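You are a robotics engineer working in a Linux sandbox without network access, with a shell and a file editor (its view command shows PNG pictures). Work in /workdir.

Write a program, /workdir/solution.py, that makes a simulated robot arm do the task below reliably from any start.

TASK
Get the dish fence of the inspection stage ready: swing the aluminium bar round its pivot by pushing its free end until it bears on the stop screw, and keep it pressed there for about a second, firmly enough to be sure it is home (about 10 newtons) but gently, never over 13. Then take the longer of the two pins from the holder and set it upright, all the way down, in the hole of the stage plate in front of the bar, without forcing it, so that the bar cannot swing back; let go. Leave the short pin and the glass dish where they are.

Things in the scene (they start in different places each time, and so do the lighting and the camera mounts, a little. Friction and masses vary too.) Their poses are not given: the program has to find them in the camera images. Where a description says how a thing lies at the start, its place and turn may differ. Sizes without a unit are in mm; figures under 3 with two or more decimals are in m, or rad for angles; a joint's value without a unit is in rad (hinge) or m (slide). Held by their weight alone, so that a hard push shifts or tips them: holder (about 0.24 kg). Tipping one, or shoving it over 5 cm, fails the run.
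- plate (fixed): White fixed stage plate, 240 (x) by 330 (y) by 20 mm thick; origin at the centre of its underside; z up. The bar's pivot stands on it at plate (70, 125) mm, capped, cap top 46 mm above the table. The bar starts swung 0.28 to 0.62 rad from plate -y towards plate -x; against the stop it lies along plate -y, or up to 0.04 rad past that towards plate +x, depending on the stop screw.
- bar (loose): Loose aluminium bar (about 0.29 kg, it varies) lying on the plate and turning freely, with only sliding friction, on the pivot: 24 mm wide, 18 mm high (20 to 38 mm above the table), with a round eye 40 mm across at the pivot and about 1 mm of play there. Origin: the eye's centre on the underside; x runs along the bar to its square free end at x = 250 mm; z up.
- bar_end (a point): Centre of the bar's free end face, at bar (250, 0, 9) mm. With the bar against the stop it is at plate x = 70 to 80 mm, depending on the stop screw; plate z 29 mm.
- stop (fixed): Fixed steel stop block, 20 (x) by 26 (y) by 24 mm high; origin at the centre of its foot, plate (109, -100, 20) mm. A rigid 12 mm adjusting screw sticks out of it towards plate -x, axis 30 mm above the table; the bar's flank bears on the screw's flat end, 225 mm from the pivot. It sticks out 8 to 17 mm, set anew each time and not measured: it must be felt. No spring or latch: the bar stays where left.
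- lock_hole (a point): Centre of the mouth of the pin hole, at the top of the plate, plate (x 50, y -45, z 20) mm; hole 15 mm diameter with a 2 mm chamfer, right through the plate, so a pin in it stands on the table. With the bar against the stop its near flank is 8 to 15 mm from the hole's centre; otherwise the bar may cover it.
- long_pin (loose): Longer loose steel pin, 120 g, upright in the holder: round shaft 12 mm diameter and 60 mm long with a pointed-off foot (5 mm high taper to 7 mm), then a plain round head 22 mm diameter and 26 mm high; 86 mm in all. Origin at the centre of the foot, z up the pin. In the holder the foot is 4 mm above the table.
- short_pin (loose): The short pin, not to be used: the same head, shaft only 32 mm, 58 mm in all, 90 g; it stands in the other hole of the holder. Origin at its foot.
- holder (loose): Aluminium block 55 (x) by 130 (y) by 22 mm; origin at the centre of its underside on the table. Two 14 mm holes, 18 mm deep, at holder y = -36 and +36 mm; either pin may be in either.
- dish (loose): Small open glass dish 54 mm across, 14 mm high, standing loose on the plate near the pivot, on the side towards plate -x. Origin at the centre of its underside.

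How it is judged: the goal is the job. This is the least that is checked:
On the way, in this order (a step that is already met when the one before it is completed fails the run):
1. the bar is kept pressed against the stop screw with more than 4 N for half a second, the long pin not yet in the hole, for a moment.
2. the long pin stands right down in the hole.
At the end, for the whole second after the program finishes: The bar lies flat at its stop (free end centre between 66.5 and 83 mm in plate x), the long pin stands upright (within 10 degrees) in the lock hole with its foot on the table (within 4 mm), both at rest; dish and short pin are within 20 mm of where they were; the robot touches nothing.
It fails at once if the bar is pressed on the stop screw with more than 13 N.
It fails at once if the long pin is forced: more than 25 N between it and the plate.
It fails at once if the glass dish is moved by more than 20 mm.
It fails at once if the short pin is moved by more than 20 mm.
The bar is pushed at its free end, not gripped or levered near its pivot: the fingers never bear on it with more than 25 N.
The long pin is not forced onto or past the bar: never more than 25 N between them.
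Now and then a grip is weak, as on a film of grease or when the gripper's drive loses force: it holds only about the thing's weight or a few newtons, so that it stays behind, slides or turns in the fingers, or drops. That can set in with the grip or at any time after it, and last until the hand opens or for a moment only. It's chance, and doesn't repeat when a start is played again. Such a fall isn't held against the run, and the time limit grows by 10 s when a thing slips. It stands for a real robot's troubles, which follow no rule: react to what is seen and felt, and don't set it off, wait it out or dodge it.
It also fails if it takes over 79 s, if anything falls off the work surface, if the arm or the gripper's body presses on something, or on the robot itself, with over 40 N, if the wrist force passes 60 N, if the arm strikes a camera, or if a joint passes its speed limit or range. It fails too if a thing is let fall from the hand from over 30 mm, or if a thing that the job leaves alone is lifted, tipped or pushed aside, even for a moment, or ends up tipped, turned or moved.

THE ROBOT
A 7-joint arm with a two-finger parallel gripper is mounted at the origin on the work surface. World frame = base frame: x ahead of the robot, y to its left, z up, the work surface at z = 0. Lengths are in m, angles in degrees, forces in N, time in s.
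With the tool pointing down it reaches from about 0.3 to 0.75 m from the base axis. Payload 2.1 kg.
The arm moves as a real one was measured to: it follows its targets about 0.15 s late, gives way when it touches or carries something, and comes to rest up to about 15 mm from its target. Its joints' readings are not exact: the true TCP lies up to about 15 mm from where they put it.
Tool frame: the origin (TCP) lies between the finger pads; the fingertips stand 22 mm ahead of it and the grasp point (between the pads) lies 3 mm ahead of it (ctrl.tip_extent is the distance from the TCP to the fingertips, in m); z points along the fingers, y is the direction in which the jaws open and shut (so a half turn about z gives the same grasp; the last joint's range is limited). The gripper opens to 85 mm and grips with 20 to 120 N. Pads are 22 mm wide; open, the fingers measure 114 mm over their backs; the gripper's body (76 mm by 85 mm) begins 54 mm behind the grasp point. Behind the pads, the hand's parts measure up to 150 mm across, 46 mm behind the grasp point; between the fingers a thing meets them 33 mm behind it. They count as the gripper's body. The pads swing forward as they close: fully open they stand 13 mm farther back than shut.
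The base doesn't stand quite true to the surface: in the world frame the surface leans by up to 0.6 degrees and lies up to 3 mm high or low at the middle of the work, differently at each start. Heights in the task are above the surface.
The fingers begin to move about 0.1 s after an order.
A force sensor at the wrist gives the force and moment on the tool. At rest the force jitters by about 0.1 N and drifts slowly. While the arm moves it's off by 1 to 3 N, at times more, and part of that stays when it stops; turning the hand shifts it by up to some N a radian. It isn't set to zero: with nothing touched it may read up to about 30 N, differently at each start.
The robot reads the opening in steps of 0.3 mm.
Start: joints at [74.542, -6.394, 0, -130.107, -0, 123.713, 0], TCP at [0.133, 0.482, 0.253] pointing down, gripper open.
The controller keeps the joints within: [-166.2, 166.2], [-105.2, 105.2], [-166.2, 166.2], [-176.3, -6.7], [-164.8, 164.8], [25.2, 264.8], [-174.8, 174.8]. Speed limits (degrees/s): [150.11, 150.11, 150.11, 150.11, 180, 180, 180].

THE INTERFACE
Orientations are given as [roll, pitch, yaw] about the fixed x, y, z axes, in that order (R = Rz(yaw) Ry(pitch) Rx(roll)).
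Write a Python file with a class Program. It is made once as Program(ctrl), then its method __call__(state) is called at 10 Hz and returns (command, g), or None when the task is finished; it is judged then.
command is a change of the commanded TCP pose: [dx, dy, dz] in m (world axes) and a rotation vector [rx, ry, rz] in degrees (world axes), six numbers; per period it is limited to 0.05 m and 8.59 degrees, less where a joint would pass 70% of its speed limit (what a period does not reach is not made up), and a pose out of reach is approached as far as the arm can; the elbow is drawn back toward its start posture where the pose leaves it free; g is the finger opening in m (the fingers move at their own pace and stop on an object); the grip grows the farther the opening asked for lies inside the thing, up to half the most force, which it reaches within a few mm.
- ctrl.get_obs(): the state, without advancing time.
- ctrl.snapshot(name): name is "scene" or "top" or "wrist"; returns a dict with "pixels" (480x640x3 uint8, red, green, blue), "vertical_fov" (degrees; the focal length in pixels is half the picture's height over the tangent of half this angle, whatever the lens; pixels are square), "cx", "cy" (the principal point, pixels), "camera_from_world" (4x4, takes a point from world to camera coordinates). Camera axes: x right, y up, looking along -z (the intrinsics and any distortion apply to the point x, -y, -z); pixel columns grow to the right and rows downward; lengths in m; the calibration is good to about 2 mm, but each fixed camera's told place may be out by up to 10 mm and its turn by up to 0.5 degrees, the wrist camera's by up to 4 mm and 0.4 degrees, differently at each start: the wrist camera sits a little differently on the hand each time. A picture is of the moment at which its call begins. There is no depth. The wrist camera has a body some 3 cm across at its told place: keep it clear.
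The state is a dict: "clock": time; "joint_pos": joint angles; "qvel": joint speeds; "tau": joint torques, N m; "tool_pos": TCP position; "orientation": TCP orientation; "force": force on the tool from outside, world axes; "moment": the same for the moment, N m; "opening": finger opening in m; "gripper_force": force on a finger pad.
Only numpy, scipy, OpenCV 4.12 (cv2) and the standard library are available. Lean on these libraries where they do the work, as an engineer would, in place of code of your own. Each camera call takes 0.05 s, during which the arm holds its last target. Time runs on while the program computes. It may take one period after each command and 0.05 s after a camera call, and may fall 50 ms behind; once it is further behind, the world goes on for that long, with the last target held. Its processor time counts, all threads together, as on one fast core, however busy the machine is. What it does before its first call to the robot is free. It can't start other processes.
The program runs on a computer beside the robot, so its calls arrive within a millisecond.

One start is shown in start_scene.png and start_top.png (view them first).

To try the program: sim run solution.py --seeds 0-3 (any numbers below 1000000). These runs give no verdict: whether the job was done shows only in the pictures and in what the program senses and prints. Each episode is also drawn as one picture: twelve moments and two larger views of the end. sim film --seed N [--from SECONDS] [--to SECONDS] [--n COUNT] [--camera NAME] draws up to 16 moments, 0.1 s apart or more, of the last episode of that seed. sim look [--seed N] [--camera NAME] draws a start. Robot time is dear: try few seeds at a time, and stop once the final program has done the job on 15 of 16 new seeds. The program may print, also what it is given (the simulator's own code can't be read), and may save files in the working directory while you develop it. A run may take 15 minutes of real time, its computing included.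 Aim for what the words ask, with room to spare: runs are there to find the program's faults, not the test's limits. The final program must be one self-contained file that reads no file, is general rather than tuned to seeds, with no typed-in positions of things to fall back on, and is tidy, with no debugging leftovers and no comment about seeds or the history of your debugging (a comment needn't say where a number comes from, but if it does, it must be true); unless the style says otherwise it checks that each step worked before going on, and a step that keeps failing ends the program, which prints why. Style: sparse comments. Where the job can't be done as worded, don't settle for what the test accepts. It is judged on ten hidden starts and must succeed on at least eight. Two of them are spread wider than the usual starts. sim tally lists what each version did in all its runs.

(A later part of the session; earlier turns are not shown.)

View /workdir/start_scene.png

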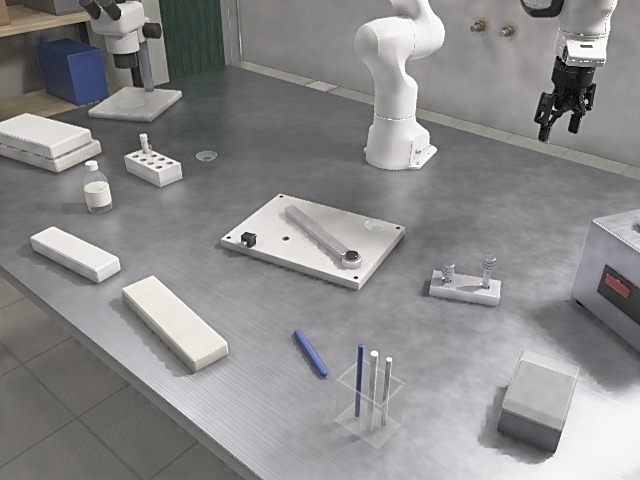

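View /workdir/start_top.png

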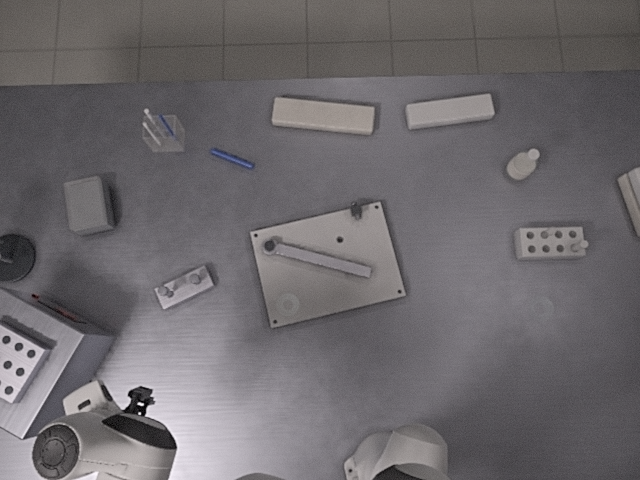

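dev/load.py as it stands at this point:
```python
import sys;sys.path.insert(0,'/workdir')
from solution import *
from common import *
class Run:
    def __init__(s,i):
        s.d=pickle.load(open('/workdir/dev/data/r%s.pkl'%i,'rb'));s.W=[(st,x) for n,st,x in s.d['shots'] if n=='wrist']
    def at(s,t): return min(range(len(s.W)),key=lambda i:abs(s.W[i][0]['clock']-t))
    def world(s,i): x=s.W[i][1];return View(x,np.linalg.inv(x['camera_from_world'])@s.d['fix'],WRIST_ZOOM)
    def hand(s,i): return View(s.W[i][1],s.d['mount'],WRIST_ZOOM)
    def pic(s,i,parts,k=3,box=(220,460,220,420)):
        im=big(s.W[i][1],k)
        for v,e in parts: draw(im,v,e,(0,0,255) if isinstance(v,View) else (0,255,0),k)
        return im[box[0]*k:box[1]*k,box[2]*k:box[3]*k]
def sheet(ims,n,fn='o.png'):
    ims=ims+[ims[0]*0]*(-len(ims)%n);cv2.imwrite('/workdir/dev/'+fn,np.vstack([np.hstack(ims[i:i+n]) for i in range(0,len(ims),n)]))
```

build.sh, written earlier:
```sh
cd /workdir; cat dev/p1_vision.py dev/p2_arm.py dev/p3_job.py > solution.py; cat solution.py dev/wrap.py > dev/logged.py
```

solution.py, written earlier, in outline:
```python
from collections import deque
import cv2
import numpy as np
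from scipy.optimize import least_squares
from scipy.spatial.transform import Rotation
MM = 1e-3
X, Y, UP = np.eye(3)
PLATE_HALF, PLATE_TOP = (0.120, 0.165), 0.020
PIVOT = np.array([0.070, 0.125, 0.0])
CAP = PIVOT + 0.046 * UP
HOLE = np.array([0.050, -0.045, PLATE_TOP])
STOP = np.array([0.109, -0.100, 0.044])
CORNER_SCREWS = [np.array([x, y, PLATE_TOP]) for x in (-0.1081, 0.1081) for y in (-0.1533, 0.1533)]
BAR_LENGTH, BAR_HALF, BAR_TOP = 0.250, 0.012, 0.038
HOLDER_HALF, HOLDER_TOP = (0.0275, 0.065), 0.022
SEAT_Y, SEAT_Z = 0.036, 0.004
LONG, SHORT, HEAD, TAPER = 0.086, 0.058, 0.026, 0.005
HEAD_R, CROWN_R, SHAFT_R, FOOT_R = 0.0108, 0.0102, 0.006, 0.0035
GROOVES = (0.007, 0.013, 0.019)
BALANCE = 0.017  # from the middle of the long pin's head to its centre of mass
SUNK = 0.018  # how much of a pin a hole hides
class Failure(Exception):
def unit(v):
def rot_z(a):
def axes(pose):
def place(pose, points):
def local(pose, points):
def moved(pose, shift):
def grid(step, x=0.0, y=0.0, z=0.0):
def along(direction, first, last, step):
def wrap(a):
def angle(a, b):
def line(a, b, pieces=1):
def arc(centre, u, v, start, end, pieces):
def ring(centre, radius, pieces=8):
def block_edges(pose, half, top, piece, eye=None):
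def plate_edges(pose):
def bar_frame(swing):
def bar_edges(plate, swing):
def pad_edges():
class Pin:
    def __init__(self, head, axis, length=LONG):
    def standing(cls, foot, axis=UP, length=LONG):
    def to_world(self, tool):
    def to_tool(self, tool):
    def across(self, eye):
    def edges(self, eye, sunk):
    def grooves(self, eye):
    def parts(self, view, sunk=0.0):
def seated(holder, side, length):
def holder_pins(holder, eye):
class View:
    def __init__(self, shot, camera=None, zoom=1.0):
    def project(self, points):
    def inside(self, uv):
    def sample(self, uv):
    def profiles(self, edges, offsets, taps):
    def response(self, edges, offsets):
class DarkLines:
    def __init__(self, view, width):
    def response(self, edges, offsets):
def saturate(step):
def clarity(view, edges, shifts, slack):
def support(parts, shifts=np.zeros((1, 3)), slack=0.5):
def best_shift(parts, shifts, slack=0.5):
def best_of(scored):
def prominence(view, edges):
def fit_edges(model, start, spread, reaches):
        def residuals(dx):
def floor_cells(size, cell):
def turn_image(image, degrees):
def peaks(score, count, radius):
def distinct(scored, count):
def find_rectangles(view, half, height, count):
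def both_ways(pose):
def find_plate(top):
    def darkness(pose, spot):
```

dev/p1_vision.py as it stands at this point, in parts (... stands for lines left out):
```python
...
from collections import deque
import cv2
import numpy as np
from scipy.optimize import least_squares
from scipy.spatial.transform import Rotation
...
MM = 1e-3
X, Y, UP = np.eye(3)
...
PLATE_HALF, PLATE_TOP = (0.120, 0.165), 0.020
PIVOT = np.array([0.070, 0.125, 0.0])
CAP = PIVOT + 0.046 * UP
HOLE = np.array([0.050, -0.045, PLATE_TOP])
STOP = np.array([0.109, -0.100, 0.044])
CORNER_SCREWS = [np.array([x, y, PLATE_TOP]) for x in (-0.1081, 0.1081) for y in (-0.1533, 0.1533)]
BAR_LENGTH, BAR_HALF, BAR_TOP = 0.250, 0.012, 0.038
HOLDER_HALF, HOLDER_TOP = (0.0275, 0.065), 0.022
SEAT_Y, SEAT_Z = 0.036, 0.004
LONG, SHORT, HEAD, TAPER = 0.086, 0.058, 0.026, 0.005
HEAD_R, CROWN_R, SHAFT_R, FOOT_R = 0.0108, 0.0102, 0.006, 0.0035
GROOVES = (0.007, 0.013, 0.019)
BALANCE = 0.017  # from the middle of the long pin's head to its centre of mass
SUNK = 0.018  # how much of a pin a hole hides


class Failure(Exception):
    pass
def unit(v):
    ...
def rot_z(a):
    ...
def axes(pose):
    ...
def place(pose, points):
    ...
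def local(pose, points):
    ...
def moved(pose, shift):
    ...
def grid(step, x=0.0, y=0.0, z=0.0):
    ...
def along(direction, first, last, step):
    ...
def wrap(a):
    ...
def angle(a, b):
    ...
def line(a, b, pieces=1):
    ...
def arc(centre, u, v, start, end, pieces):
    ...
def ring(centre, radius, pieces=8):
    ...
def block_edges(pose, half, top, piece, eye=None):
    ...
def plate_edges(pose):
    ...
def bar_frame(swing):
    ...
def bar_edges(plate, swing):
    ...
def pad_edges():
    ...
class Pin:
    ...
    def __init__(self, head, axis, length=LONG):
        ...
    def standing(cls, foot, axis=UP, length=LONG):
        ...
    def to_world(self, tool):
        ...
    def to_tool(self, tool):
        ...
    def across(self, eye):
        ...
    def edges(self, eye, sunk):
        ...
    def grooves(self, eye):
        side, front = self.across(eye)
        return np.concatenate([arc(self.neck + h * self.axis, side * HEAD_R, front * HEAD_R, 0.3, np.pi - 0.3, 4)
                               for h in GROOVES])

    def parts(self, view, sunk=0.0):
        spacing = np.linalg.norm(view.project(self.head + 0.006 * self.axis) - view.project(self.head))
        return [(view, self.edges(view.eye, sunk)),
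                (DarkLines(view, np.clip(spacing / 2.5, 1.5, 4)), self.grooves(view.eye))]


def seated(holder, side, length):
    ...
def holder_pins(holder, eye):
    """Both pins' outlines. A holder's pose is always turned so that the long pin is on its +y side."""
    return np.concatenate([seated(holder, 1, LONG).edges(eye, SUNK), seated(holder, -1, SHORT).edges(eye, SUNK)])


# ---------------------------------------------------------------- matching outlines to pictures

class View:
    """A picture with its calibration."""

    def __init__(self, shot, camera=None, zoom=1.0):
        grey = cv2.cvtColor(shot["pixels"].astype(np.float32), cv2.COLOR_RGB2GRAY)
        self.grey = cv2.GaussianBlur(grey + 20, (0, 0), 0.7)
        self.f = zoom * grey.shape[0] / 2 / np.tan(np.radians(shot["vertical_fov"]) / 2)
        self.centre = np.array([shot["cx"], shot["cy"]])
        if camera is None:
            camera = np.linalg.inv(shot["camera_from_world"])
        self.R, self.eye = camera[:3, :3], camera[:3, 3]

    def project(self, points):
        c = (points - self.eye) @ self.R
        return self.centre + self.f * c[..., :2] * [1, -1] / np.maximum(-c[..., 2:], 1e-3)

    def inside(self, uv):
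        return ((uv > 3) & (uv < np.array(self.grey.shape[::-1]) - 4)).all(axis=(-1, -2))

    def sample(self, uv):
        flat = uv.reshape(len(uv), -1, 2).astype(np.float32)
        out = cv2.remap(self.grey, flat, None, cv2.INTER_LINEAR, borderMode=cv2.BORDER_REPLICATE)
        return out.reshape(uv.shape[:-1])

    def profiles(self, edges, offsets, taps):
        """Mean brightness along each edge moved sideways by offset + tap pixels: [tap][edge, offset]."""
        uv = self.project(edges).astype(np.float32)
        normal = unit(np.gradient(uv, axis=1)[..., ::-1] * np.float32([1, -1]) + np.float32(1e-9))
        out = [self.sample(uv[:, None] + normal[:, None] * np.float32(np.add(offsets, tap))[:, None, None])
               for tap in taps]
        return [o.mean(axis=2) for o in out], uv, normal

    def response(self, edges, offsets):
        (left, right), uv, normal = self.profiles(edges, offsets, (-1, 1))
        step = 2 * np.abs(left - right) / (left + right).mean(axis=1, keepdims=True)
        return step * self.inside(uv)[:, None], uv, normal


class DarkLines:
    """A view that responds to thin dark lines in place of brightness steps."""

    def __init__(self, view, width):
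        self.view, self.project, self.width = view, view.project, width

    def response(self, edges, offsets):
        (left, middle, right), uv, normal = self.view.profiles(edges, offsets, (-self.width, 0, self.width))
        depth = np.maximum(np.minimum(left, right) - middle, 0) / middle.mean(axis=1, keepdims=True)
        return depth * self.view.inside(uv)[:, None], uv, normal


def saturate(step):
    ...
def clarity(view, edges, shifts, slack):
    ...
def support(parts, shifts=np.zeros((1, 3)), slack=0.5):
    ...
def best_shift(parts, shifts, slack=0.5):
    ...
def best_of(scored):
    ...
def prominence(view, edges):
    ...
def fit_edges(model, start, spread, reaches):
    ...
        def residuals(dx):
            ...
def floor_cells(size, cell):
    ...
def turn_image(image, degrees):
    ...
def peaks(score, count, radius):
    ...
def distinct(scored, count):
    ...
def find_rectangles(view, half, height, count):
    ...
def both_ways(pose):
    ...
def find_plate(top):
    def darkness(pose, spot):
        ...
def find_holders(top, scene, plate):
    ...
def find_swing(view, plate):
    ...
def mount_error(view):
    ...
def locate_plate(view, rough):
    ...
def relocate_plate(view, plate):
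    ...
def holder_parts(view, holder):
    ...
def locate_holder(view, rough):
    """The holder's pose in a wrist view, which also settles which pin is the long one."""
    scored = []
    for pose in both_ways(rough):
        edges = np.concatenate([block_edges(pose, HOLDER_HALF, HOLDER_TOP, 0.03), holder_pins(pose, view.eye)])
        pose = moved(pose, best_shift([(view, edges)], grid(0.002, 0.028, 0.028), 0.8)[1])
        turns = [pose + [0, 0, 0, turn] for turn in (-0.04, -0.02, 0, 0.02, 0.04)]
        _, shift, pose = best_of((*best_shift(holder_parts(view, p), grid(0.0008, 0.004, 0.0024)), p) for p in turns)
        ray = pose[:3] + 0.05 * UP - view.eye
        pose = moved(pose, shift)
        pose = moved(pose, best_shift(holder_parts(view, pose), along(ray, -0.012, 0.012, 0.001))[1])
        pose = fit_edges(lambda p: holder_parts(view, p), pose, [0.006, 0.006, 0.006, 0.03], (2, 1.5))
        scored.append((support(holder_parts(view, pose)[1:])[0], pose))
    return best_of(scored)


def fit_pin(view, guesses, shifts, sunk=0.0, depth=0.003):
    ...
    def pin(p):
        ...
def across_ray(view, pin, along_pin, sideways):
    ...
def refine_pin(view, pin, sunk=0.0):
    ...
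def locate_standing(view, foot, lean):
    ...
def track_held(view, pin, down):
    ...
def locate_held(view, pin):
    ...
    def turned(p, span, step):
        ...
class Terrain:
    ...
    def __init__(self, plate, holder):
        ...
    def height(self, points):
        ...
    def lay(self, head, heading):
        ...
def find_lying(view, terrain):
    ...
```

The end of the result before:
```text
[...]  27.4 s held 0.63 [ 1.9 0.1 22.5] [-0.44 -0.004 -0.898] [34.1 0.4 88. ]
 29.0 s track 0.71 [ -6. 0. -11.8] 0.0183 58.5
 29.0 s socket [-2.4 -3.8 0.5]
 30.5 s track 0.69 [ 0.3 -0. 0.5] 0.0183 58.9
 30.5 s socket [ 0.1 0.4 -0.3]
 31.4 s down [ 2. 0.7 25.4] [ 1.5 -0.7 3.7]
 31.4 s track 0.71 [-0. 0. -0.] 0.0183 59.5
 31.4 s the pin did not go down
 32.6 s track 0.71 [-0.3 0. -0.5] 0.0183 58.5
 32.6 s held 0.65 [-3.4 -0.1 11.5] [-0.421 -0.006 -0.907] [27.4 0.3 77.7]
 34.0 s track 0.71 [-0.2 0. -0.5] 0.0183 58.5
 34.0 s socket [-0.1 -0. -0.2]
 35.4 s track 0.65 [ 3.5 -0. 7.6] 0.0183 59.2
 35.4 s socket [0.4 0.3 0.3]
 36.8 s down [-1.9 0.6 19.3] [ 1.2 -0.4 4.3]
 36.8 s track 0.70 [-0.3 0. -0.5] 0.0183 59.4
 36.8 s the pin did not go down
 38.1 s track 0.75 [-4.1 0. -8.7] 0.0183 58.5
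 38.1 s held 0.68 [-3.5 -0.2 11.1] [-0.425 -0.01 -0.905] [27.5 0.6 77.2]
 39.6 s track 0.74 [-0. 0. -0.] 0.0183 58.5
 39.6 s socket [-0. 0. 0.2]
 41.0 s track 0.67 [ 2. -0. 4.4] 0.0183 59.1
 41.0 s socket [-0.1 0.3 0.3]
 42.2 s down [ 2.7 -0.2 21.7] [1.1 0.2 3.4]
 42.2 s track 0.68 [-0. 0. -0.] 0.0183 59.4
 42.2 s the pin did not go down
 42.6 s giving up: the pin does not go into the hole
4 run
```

```bash
cd /workdir/dev; grep drawn out.txt; cat > t12.py <<'E'
from load import *
R=Run(sys.argv[1]);ims=[];pl=R.d['plate']
for t in map(float,sys.argv[2:]):
    i=R.at(t);v=R.world(i);p=relocate_plate(v,pl);print((p-pl)*1e3,R.W[i][0]['joint_pos']);ims.append(R.pic(i,[(v,plate_edges(p))],1,(0,480,0,640)))
sheet(ims,3,'w.png')
E
python3 t12.py b26ae 44.4 46.3 47.8 49.1 59.6 60.8; python3 - <<'E'
from load import *
for r in('1ff3d','b26ae'):
  for l in Run(r).d['log'][::3]:
    if 38<l['clock']-(r=='b26ae')*3<44: print(round(l['clock'],1),l['joint_pos'].round(),(l['tool_pos']-l['cmd'])*1e3,(l['sent']-l['cmd'])*1e3)
E
```

View /workdir/dev/w.png

```text
seed 1 drawn, picture: /workdir/pics/film_50_1.png
seed 2 drawn, picture: /workdir/pics/film_50_2.png
seed 3 drawn, picture: /workdir/pics/film_50_3.png
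seed 4 drawn, picture: /workdir/pics/film_50_4.png
[ 4.86 -2.57 -0.07 -2.62  1.98 -0.11] [ -80.54   25.53   71.34 -148.8    30.22  193.07  -60.22]
[ 3.92 -1.71 -0.06 -3.12  0.74 -0.11] [ -70.9    32.37   57.61 -144.78    3.18  197.86  -44.49]
[ 2.98 -1.18  0.08 -1.9   1.08 -0.3 ] [ -64.02   31.2    49.35 -143.68   -7.4   199.29  -33.89]
[ 3.29 -0.54 -0.42 -3.1  -0.3   0.06] [ -60.36   30.13   44.53 -144.41  -12.71  201.17  -28.47]
[ 0.55 -0.03 -0.26 -0.47  0.08 -0.22] [ -53.39   27.44   33.78 -144.19  -28.77  205.4   -12.36]
[ 1.26  0.19 -0.63 -1.53 -0.49 -0.01] [ -53.14   28.74   33.47 -143.79  -28.77  205.51  -12.81]
38.0 [ -24.   31.   13. -116.   37.  128.   44.] [  0.23   0.14 -24.7 ] [-6.68 -0.06  5.81]
38.3 [ -24.   28.   13. -116.   36.  126.   46.] [  5.39  -1.24 -47.12] [-7.3  -0.37  6.11]
38.6 [ -25.   22.   13. -116.   35.  120.   49.] [  5.03  -1.41 -27.29] [-7.64 -0.38  5.72]
39.0 [ -25.   18.   13. -117.   35.  117.   51.] [ 2.67 -4.87  2.95] [-0.82 -0.9  -0.27]
39.3 [ -24.   18.   14. -117.   33.  117.   52.] [  3.72 -19.71  -0.13] [-2.47 -1.02  1.07]
39.6 [ -20.   17.   15. -117.   26.  120.   54.] [  9.67 -24.37  -0.54] [-2.19 -1.11  1.42]
39.9 [ -13.   14.   15. -120.   16.  124.   57.] [ 0.57 36.47 -2.26] [-1.87 -2.24  1.86]
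40.2 [ -12.   10.   14. -125.    2.  131.   53.] [-0.29 39.82 -3.42] [-1.79 -1.86  2.8 ]
40.5 [ -11.    6.   10. -133.  -11.  145.   46.] [ 1.21 36.44 -5.53] [-2.17 -1.99  3.8 ]
40.8 [ -13.    3.    4. -144.  -27.  166.   40.] [-3.08 25.16  7.22] [ 0.63 -0.41  0.09]
41.1 [ -12.    4.   -7. -145.  -60.  183.   55.] [-7.53 30.53 19.56] [3.75 2.19 0.64]
41.4 [ -18.    7.   -1. -137.  -98.  184.   90.] [ 2.63 68.01 27.41] [ 1.89  1.91 -0.12]
41.7 [ -37.   11.   19. -131. -130.  184.  120.] [ 1.77 60.06 19.63] [  2.8  -12.22  -3.77]
42.2 [ -59.   15.   41. -129. -143.  181.  125.] [-11.41  43.75  21.34] [  1.83 -25.79  -9.98]
42.5 [ -76.   25.   57. -130. -152.  172.  126.] [-12.88  28.29  16.61] [  1.83 -25.31  -9.66]
42.8 [ -82.   36.   63. -130. -153.  166.  118.] [ 3.37 34.18  8.44] [ -0.33 -23.9  -11.61]
43.1 [ -85.   40.   65. -130. -151.  165.  111.] [ 5.11 35.54  9.07] [ -3.85 -22.38 -14.83]
43.4 [ -87.   42.   67. -131. -149.  163.  106.] [ 1.93 37.23  6.  ] [ -5.33 -21.99 -17.72]
41.1 [-33.  34.  12. -98.  23. 103.  39.] [  4.24  -2.04 -35.35] [-5.72  2.63  6.95]
41.4 [-33.  30.  12. -98.  23. 100.  40.] [ 1.84 -1.61 -4.7 ] [-4.69  1.13  6.45]
41.8 [-33.  29.  12. -98.  23.  99.  40.] [ 0.36 -1.75  3.1 ] [-2.25 -0.41  0.4 ]
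42.1 [-31.  29.  13. -98.  18. 101.  40.] [2.58 0.53 0.14] [-2.09 -0.36  0.74]
42.4 [ -28.   26.   13. -102.   11.  107.   36.] [5.18 2.86 1.37] [-1.92 -0.48  1.37]
42.7 [ -24.   20.   13. -110.    3.  118.   31.] [6.63 3.75 0.17] [-1.79 -0.32  2.29]
43.0 [ -22.   13.   13. -123.   -5.  136.   24.] [ 6.09  2.7  -1.31] [-2.2  -0.71  3.43]
43.3 [ -22.    8.   11. -137.   -7.  158.   12.] [ 2.33 -0.69 -2.07] [-2.74  1.08  4.55]
43.6 [ -29.    7.   20. -146.   11.  177.  -16.] [-0.18  5.01  0.43] [ 0.33 -0.61  0.54]
43.9 [ -54.   10.   49. -147.   39.  183.  -50.] [-4.35  6.12  0.21] [ 3.13 -1.11  1.1 ]
44.2 [ -75.   21.   68. -148.   37.  191.  -60.] [-2.74  0.34 -5.13] [-0.49 -0.07  1.73]
44.7 [ -82.   27.   72. -149.   27.  194.  -60.] [-6.45  1.31  0.38] [-0.69  0.19  4.55]
45.0 [ -82.   29.   71. -150.   22.  196.  -58.] [-22.39  -2.54  10.91] [ 4.4  -1.28  4.08]
45.3 [ -74.   32.   64. -146.   17.  198.  -56.] [-5.57  3.04  2.63] [ 4.08 -2.81  3.7 ]
45.6 [ -71.   33.   60. -144.   13.  198.  -52.] [ 2.91  3.56 -0.51] [-0.73 -2.64  4.08]
45.9 [ -71.   33.   59. -145.    9.  198.  -49.] [ 3.34  2.89 -0.77] [-2.21 -3.82  4.48]
46.2 [ -71.   33.   58. -145.    5.  198.  -46.] [ 2.91  2.4  -1.48] [-3.57 -4.81  5.18]
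46.6 [ -71.   32.   57. -145.    2.  198.  -43.] [-5.27 -5.86  6.19] [ 0.74 -6.84  4.48]
46.9 [ -65.   32.   52. -144.    1.  199.  -41.] [-2.22  0.56 -2.47] [-3.39 -5.2   6.2 ]
```

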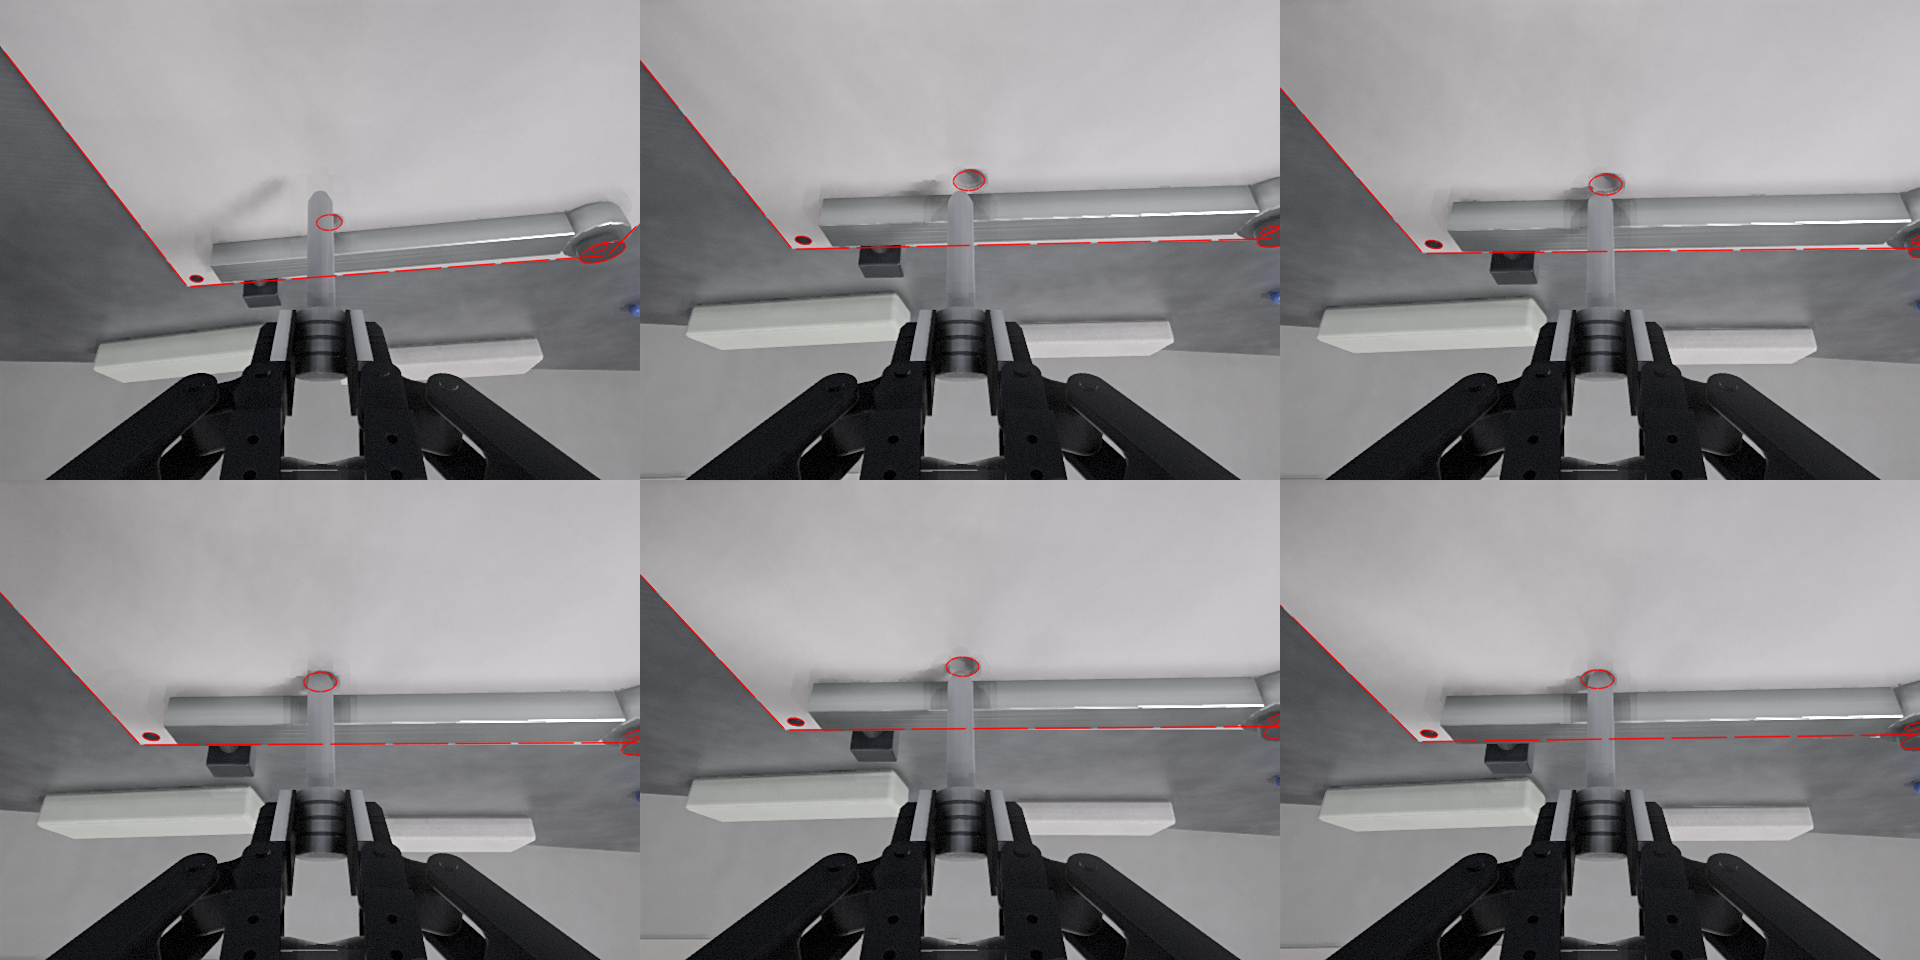

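```bash
cd /workdir/dev; cat > t13.py <<'E'
from load import *
R=Run('db26b');ims=[];p=Pin(np.array([1.9,0,22.5])*1e-3,np.array([-.44,0,-.9]))
for t in(27.4,29,32.6,38.1):
    i=R.at(t);ims.append(R.pic(i,[],3,(230,430,245,395)));
R=Run('cfcb3');ims2=[R.pic(R.at(t),[],1,(0,480,0,640)) for t in(29.8,33.6)]
a=np.hstack(ims);b=np.hstack(ims2);cv2.imwrite('o.png',np.vstack([a,np.pad(b,((0,0),(0,520),(0,0)))]))
R=Run('db26b')
for t in(20.1,21.7):
    i=R.at(t);v=R.world(i);s,p=locate_standing(v,seated(R.d['holder'],1,LONG).foot,.055);print(s,p.head*1e3,p.axis);ims.append(R.pic(i,p.parts(v,SUNK),3,(230,430,245,395)));ims.append(R.pic(i,[],3,(230,430,245,395)))
sheet(ims[4:],4,'w.png')
q0=np.radians([74.5,-6.4,0,-130,0,123.7,0])
for p in([.5,-.15,.08],[.68,-.05,.08],[.6,.1,.08],[.48,0.05,.08]):
  for yaw in(-60,-80,-100):
    q=np.radians([0,10,0,-130,0,140,0.]);o=[]
    for t in np.arange(0,60,2):
      for _ in range(5):
        T,J,_=kinematics(q);m=np.r_[p-T[:3,3],Rotation.from_matrix(pointing_down(np.radians(yaw),-np.radians(t)).as_matrix()@T[:3,:3].T).as_rotvec()];I=np.linalg.pinv(J);q=q+.7*I@m+.05*(np.eye(7)-I@J)@(q0-q)
    print(p,yaw,np.degrees(q).round(),np.linalg.svd(J)[1][-1].round(3))
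E
python3 t13.py
```

View /workdir/dev/o.png

View /workdir/dev/w.png

```text
0.48409507 [489.47 220.13  85.66] [-0.01  0.02  1.  ]
0.54962766 [491.3  221.09  80.03] [-0.    0.01  1.  ]
[0.5, -0.15, 0.08] -60 [  74.   65.  -56. -147.   53.  191.   46.] 0.114
[0.5, -0.15, 0.08] -80 [  81.   75.  -67. -140.   29.  159.   80.] 0.222
[0.5, -0.15, 0.08] -100 [  72.   69.  -68. -126.   11.  136.  101.] 0.201
[0.68, -0.05, 0.08] -60 [  70.   77.  -66. -115.   19.  163.   78.] 0.192
[0.68, -0.05, 0.08] -80 [ 60.  70. -61. -98.  -1. 136. 102.] 0.158
[0.68, -0.05, 0.08] -100 [ 44.  70. -50. -73.  -7. 107. 114.] 0.108
[0.6, 0.1, 0.08] -60 [  91.   72.  -67. -120.   11.  149.   93.] 0.197
[0.6, 0.1, 0.08] -80 [  76.   64.  -58. -103.   -5.  124.  112.] 0.163
[0.6, 0.1, 0.08] -100 [ 60.  65. -48. -81.  -5.  99. 122.] 0.123
[0.48, 0.05, 0.08] -60 [ 110.   73.  -67. -145.   28.  157.   84.] 0.213
[0.48, 0.05, 0.08] -80 [  99.   66.  -68. -131.   10.  135.  105.] 0.204
[0.48, 0.05, 0.08] -100 [  82.   58.  -60. -116.    1.  114.  121.] 0.179
```

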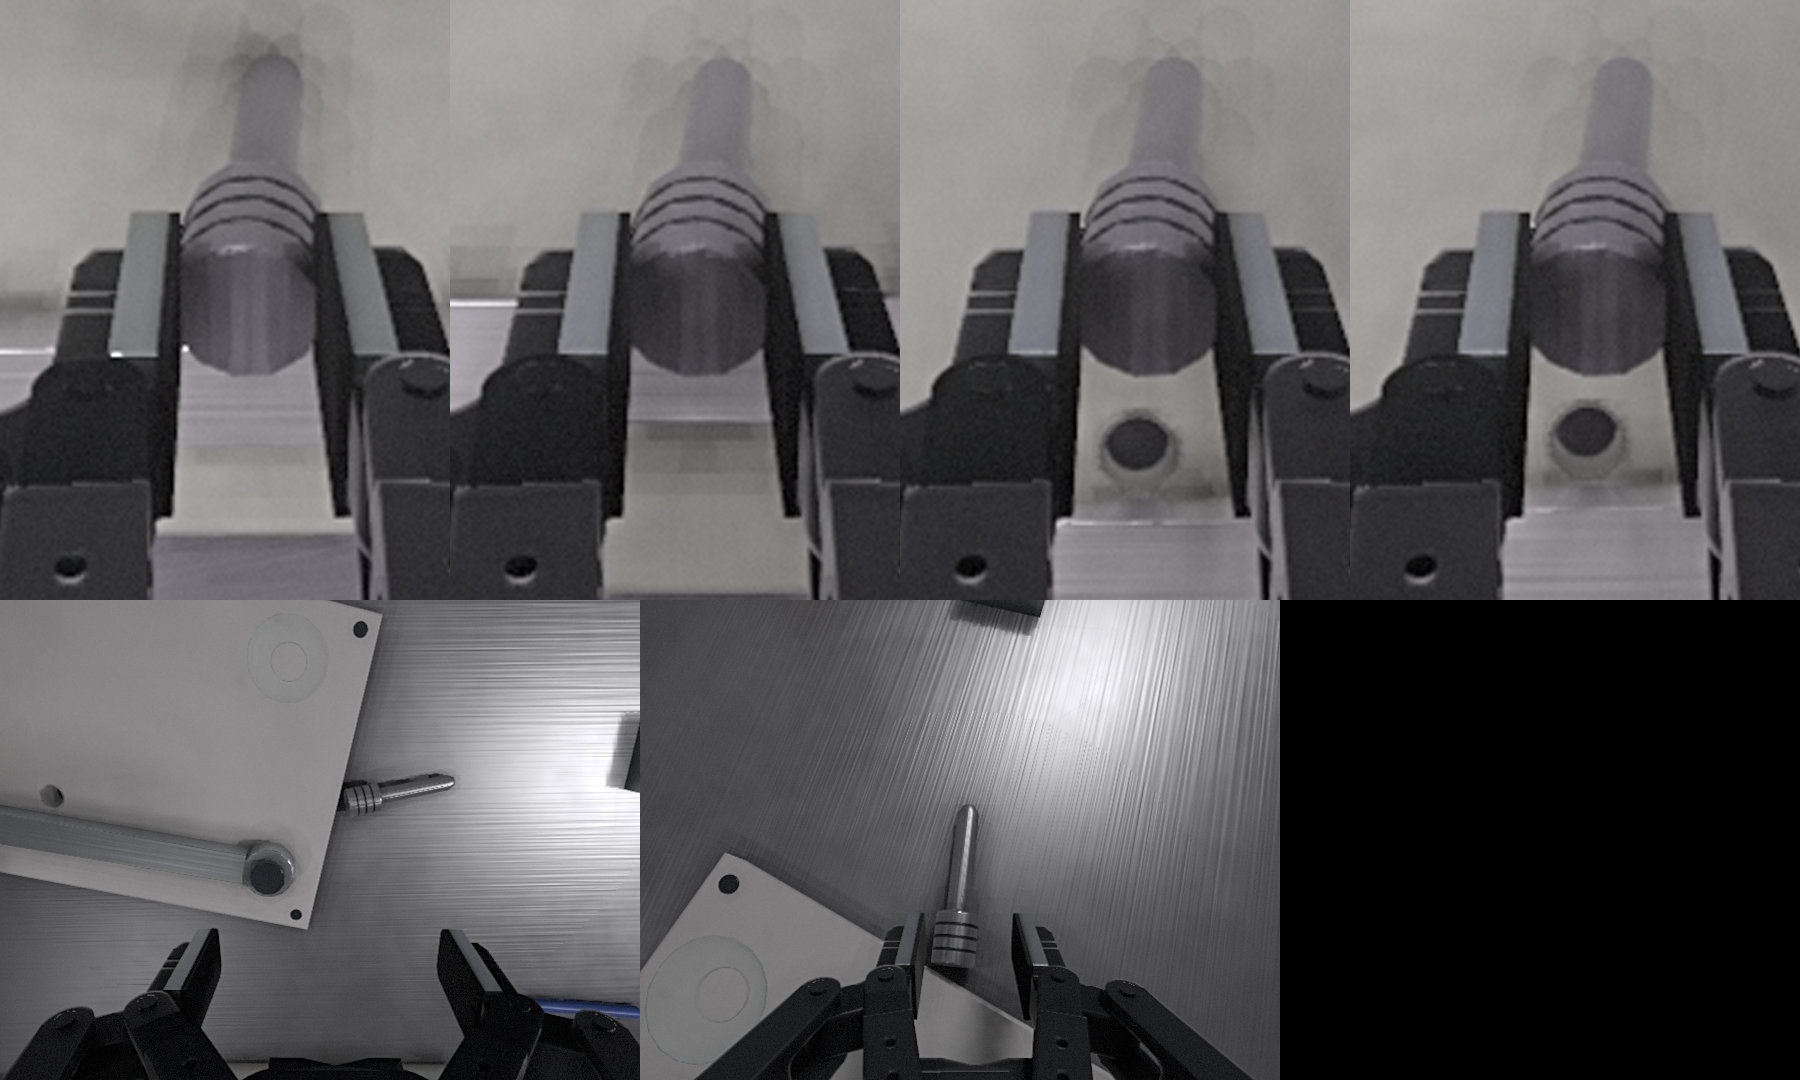

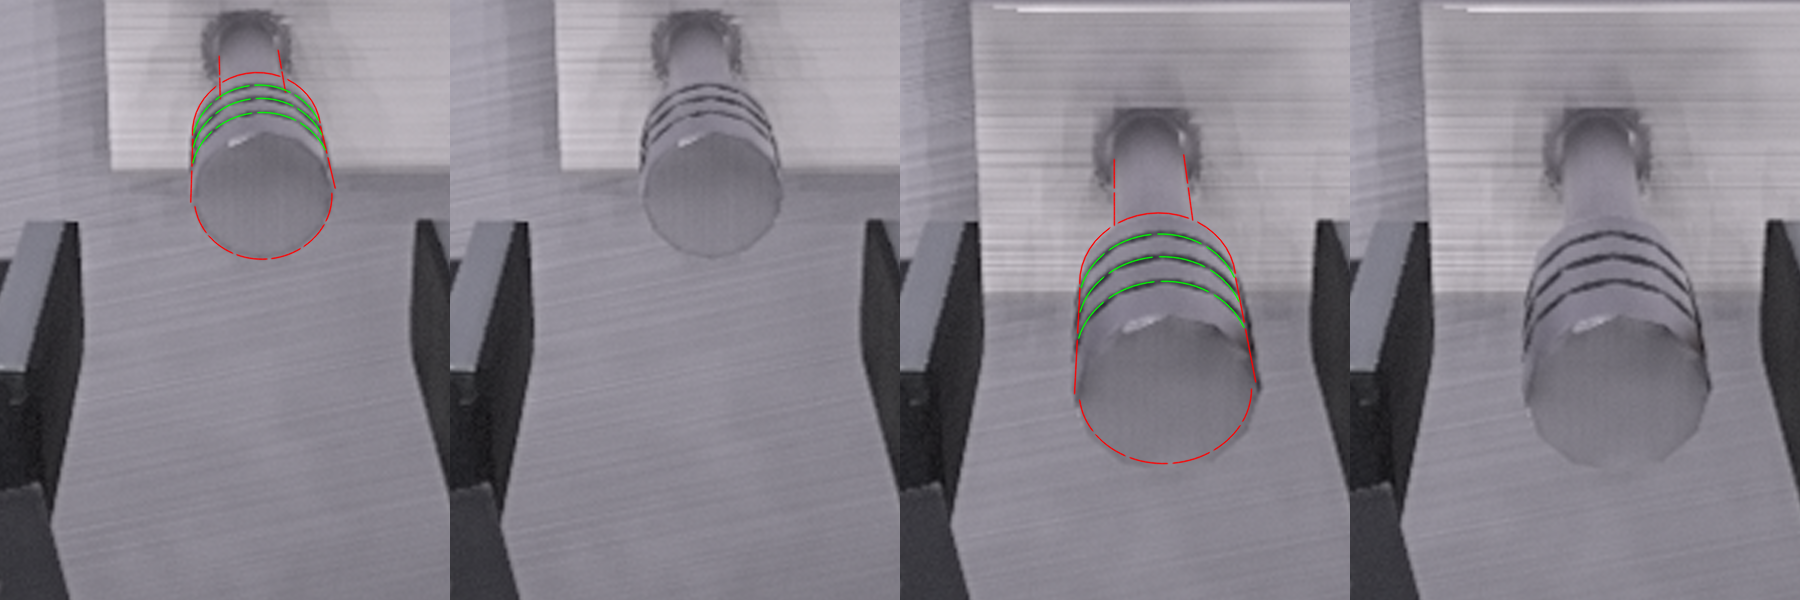

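```bash
cd /workdir/dev; python3 - <<'E'
s=open('p1_vision.py').read()
s=s.replace('''    """A view that responds to thin dark lines in place of brightness steps."""

    def __init__(self, view, width):
        self.view, self.project, self.width = view, view.project, width''','''    """A view that responds to thin dark lines `spacing` pixels apart in place of brightness steps."""

    def __init__(self, view, spacing):
        self.view, self.project = view, view.project
        self.width, self.resolved = np.clip(spacing / 2.5, 1.5, 4), spacing > 2''')
s=s.replace("return depth * self.view.inside(uv)","return self.resolved * depth * self.view.inside(uv)")
s=s.replace('''        return [(view, self.edges(view.eye, sunk)),
                (DarkLines(view, np.clip(spacing / 2.5, 1.5, 4)), self.grooves(view.eye))]''','''        return [(view, self.edges(view.eye, sunk)), (DarkLines(view, spacing), self.grooves(view.eye))]''')
s=s.replace('''arc(self.neck + h * self.axis, side * HEAD_R, front * HEAD_R, 0.3, np.pi - 0.3, 4)''','''arc(self.neck + h * self.axis, side * GROOVE_R, front * GROOVE_R, 0.3, np.pi - 0.3, 4)''').replace("GROOVES = (0.007, 0.013, 0.019)","GROOVES, GROOVE_R = (0.007, 0.013, 0.019), 0.0108")
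s=s.replace("    return best_of(scored)\n\n\ndef fit_pin","    global LAST; LAST = scored\n    return best_of(scored)\n\n\ndef fit_pin")
open('p1_vision.py','w').write(s)
E
sh build.sh; cat > t14.py <<'E'
from load import *
import solution as S,os,multiprocessing as mp
ids='de99d 21bd6 747e2 d5492 68a84 3ceba 6c9b3 72440 1af1e ee38d f4f81 16383 6c641 ee8ef'.split()
def one(a):
    r,par=a
    for k,v in par.items(): setattr(S,k,v)
    R=Run(r);pl=R.d['plate'];W=R.W
    ih=next(i for i,(st,_) in enumerate(W) if local(pl,st['tool_pos'])[1]>.17 and st['tool_pos'][2]>.14)
    s,h=locate_holder(R.world(ih),R.d['holder']+[.005,-.006,0,.02]);other=min(x[0] for x in S.LAST)
    s2,p=locate_standing(R.world(ih+1),seated(h,1,LONG).foot,.055)
    s2n=locate_standing(R.world(ih+1),seated(h,-1,LONG).foot,.22)[0]
    s3,p3=refine_pin(R.world(ih+2),p,SUNK)
    G=[l for l in R.d['log'] if l['gripper_force']>5 and l['opening']>.015]
    zt=min(local(pl,l['tool_pos'])[2] for l in G if local(pl,l['tool_pos'])[1]<0)-.073
    T=TT(G[0]);held=p3.to_tool(T)
    ist=next(i for i,(st,_) in enumerate(W) if st['gripper_force']>5 and local(pl,st['tool_pos'])[1]<0.05)
    sc,sh=track_held(R.hand(ist),Pin(held.head*[1,0,1],held.axis*[1,0,1]),UP)
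    s4,p4=locate_held(R.hand(ist),Pin(held.head+sh,held.axis))
    s5,p5=locate_standing(R.world(len(W)-1),place(pl,HOLE*[1,1,0]),.22)
    return [s,other,s2,s2n,s3,sc,s4,s5]+[1e3*(x.to_tool(T).head[2]-zt) for x in(seated(h,1,LONG),p,p3)]+[1e3*(p4.head[2]-zt),np.degrees(p4.axis[0]),1e3*np.hypot(*(local(relocate_plate(R.world(len(W)-1),pl),p5.head)-HOLE)[:2])]
if __name__=='__main__':
  with mp.Pool(4) as P:
    for j,par in enumerate(eval(sys.argv[1])):
        A=np.array(P.map(one,[(r,par) for r in ids]))
        if j==0: print(A)
        print(par);print(np.median(A,0));print(np.r_[A.min(0)[:8],A[np.arange(14)!=4].std(0)[8:]])
E
OMP_NUM_THREADS=1 python3 t14.py "[dict(GROOVE_R=g*1e-3,HEAD_R=h*1e-3,CROWN_R=c*1e-3) for g,h,c in [(10.8,10.8,10.2),(11.1,10.8,10.2),(11.1,10.8,10.5),(11.1,11,10.5),(11.3,11,10.8)]]"
```

```text
[[ 0.46  0.19  0.58  0.36  0.79  0.81  0.71  0.61  2.97  3.25  2.12  0.65 -0.48  0.58]
 [ 0.57  0.22  0.63  0.36  0.77  0.75  0.81  0.63  2.14  1.73  1.41  1.23 -0.94  0.35]
 [ 0.6   0.25  0.62  0.38  0.82  0.73  0.68  0.66  4.71  4.52 -1.29 -1.2  -1.74  1.31]
 [ 0.45  0.15  0.48  0.21  0.62  0.65  0.65  0.53  5.05 -0.71 -2.16 -1.59  3.13  2.02]
 [ 0.48  0.21  0.58  0.32  0.78  0.81  0.77  0.62 10.06  5.85  4.36  4.96 -1.23  1.45]
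 [ 0.5   0.11  0.59  0.25  0.83  0.86  0.75  0.6   1.77 -1.51 -0.97  0.22 -0.11  0.24]
 [ 0.56  0.18  0.58  0.21  0.7   0.67  0.71  0.64 -0.74 -1.47 -1.66 -5.11 -2.57  1.76]
 [ 0.58  0.18  0.65  0.34  0.77  0.91  0.86  0.76 -0.18 -0.25 -3.07 -3.06 -1.01  0.91]
 [ 0.5   0.14  0.59  0.26  0.86  0.68  0.7   0.64  1.44 -0.57 -1.2   1.31 -0.31  1.52]
 [ 0.47  0.16  0.63  0.25  0.86  0.8   0.87  0.58  3.44  5.41  1.15 -0.46 -0.74  0.6 ]
 [ 0.5   0.13  0.51  0.31  0.74  0.78  0.77  0.58  5.12  4.37 -1.72 -1.77 -0.88  0.8 ]
 [ 0.5   0.17  0.6   0.4   0.84  0.84  0.81  0.67  3.25  0.92  0.03  0.54 -1.4   2.72]
 [ 0.56  0.19  0.6   0.31  0.73  0.82  0.77  0.63  1.85  1.13  0.61  1.37 -0.34  0.24]
 [ 0.52  0.16  0.6   0.28  0.76  0.74  0.78  0.64  6.59  4.71 -1.01 -0.38 -0.79  0.91]]
{'GROOVE_R': 0.0108, 'HEAD_R': 0.0108, 'CROWN_R': 0.010199999999999999}
[ 0.5   0.17  0.6   0.31  0.78  0.79  0.77  0.63  3.11  1.43 -0.99 -0.08 -0.84  0.91]
[0.45 0.11 0.48 0.21 0.62 0.65 0.65 0.53 2.05 2.42 1.48 1.83 1.26 0.72]
{'GROOVE_R': 0.0111, 'HEAD_R': 0.0108, 'CROWN_R': 0.010199999999999999}
[ 0.51  0.18  0.6   0.33  0.78  0.8   0.76  0.63  2.26  1.44  1.31  1.06 -0.44  1.07]
[0.46 0.11 0.48 0.23 0.62 0.68 0.66 0.54 1.8  2.1  1.65 2.49 6.91 0.57]
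{'GROOVE_R': 0.0111, 'HEAD_R': 0.0108, 'CROWN_R': 0.0105}
[ 0.51  0.18  0.59  0.28  0.81  0.79  0.76  0.61  2.36  2.43  2.1   2.1  -0.32  1.1 ]
[0.41 0.12 0.47 0.22 0.62 0.68 0.41 0.53 1.53 1.97 1.64 1.71 6.71 0.53]
{'GROOVE_R': 0.0111, 'HEAD_R': 0.011, 'CROWN_R': 0.0105}
[ 0.51  0.18  0.58  0.31  0.81  0.8   0.76  0.62  2.04  2.36  1.39  2.03 -0.35  1.02]
[0.44 0.13 0.49 0.21 0.61 0.68 0.34 0.53 1.66 2.   1.61 1.67 9.19 0.57]
{'GROOVE_R': 0.011300000000000001, 'HEAD_R': 0.011, 'CROWN_R': 0.0108}
[0.5  0.17 0.59 0.29 0.8  0.79 0.77 0.58 2.16 3.26 3.93 4.71 0.2  1.4 ]
[0.41 0.14 0.49 0.15 0.63 0.68 0.6  0.51 1.92 1.89 1.75 1.81 0.42 0.83]
```

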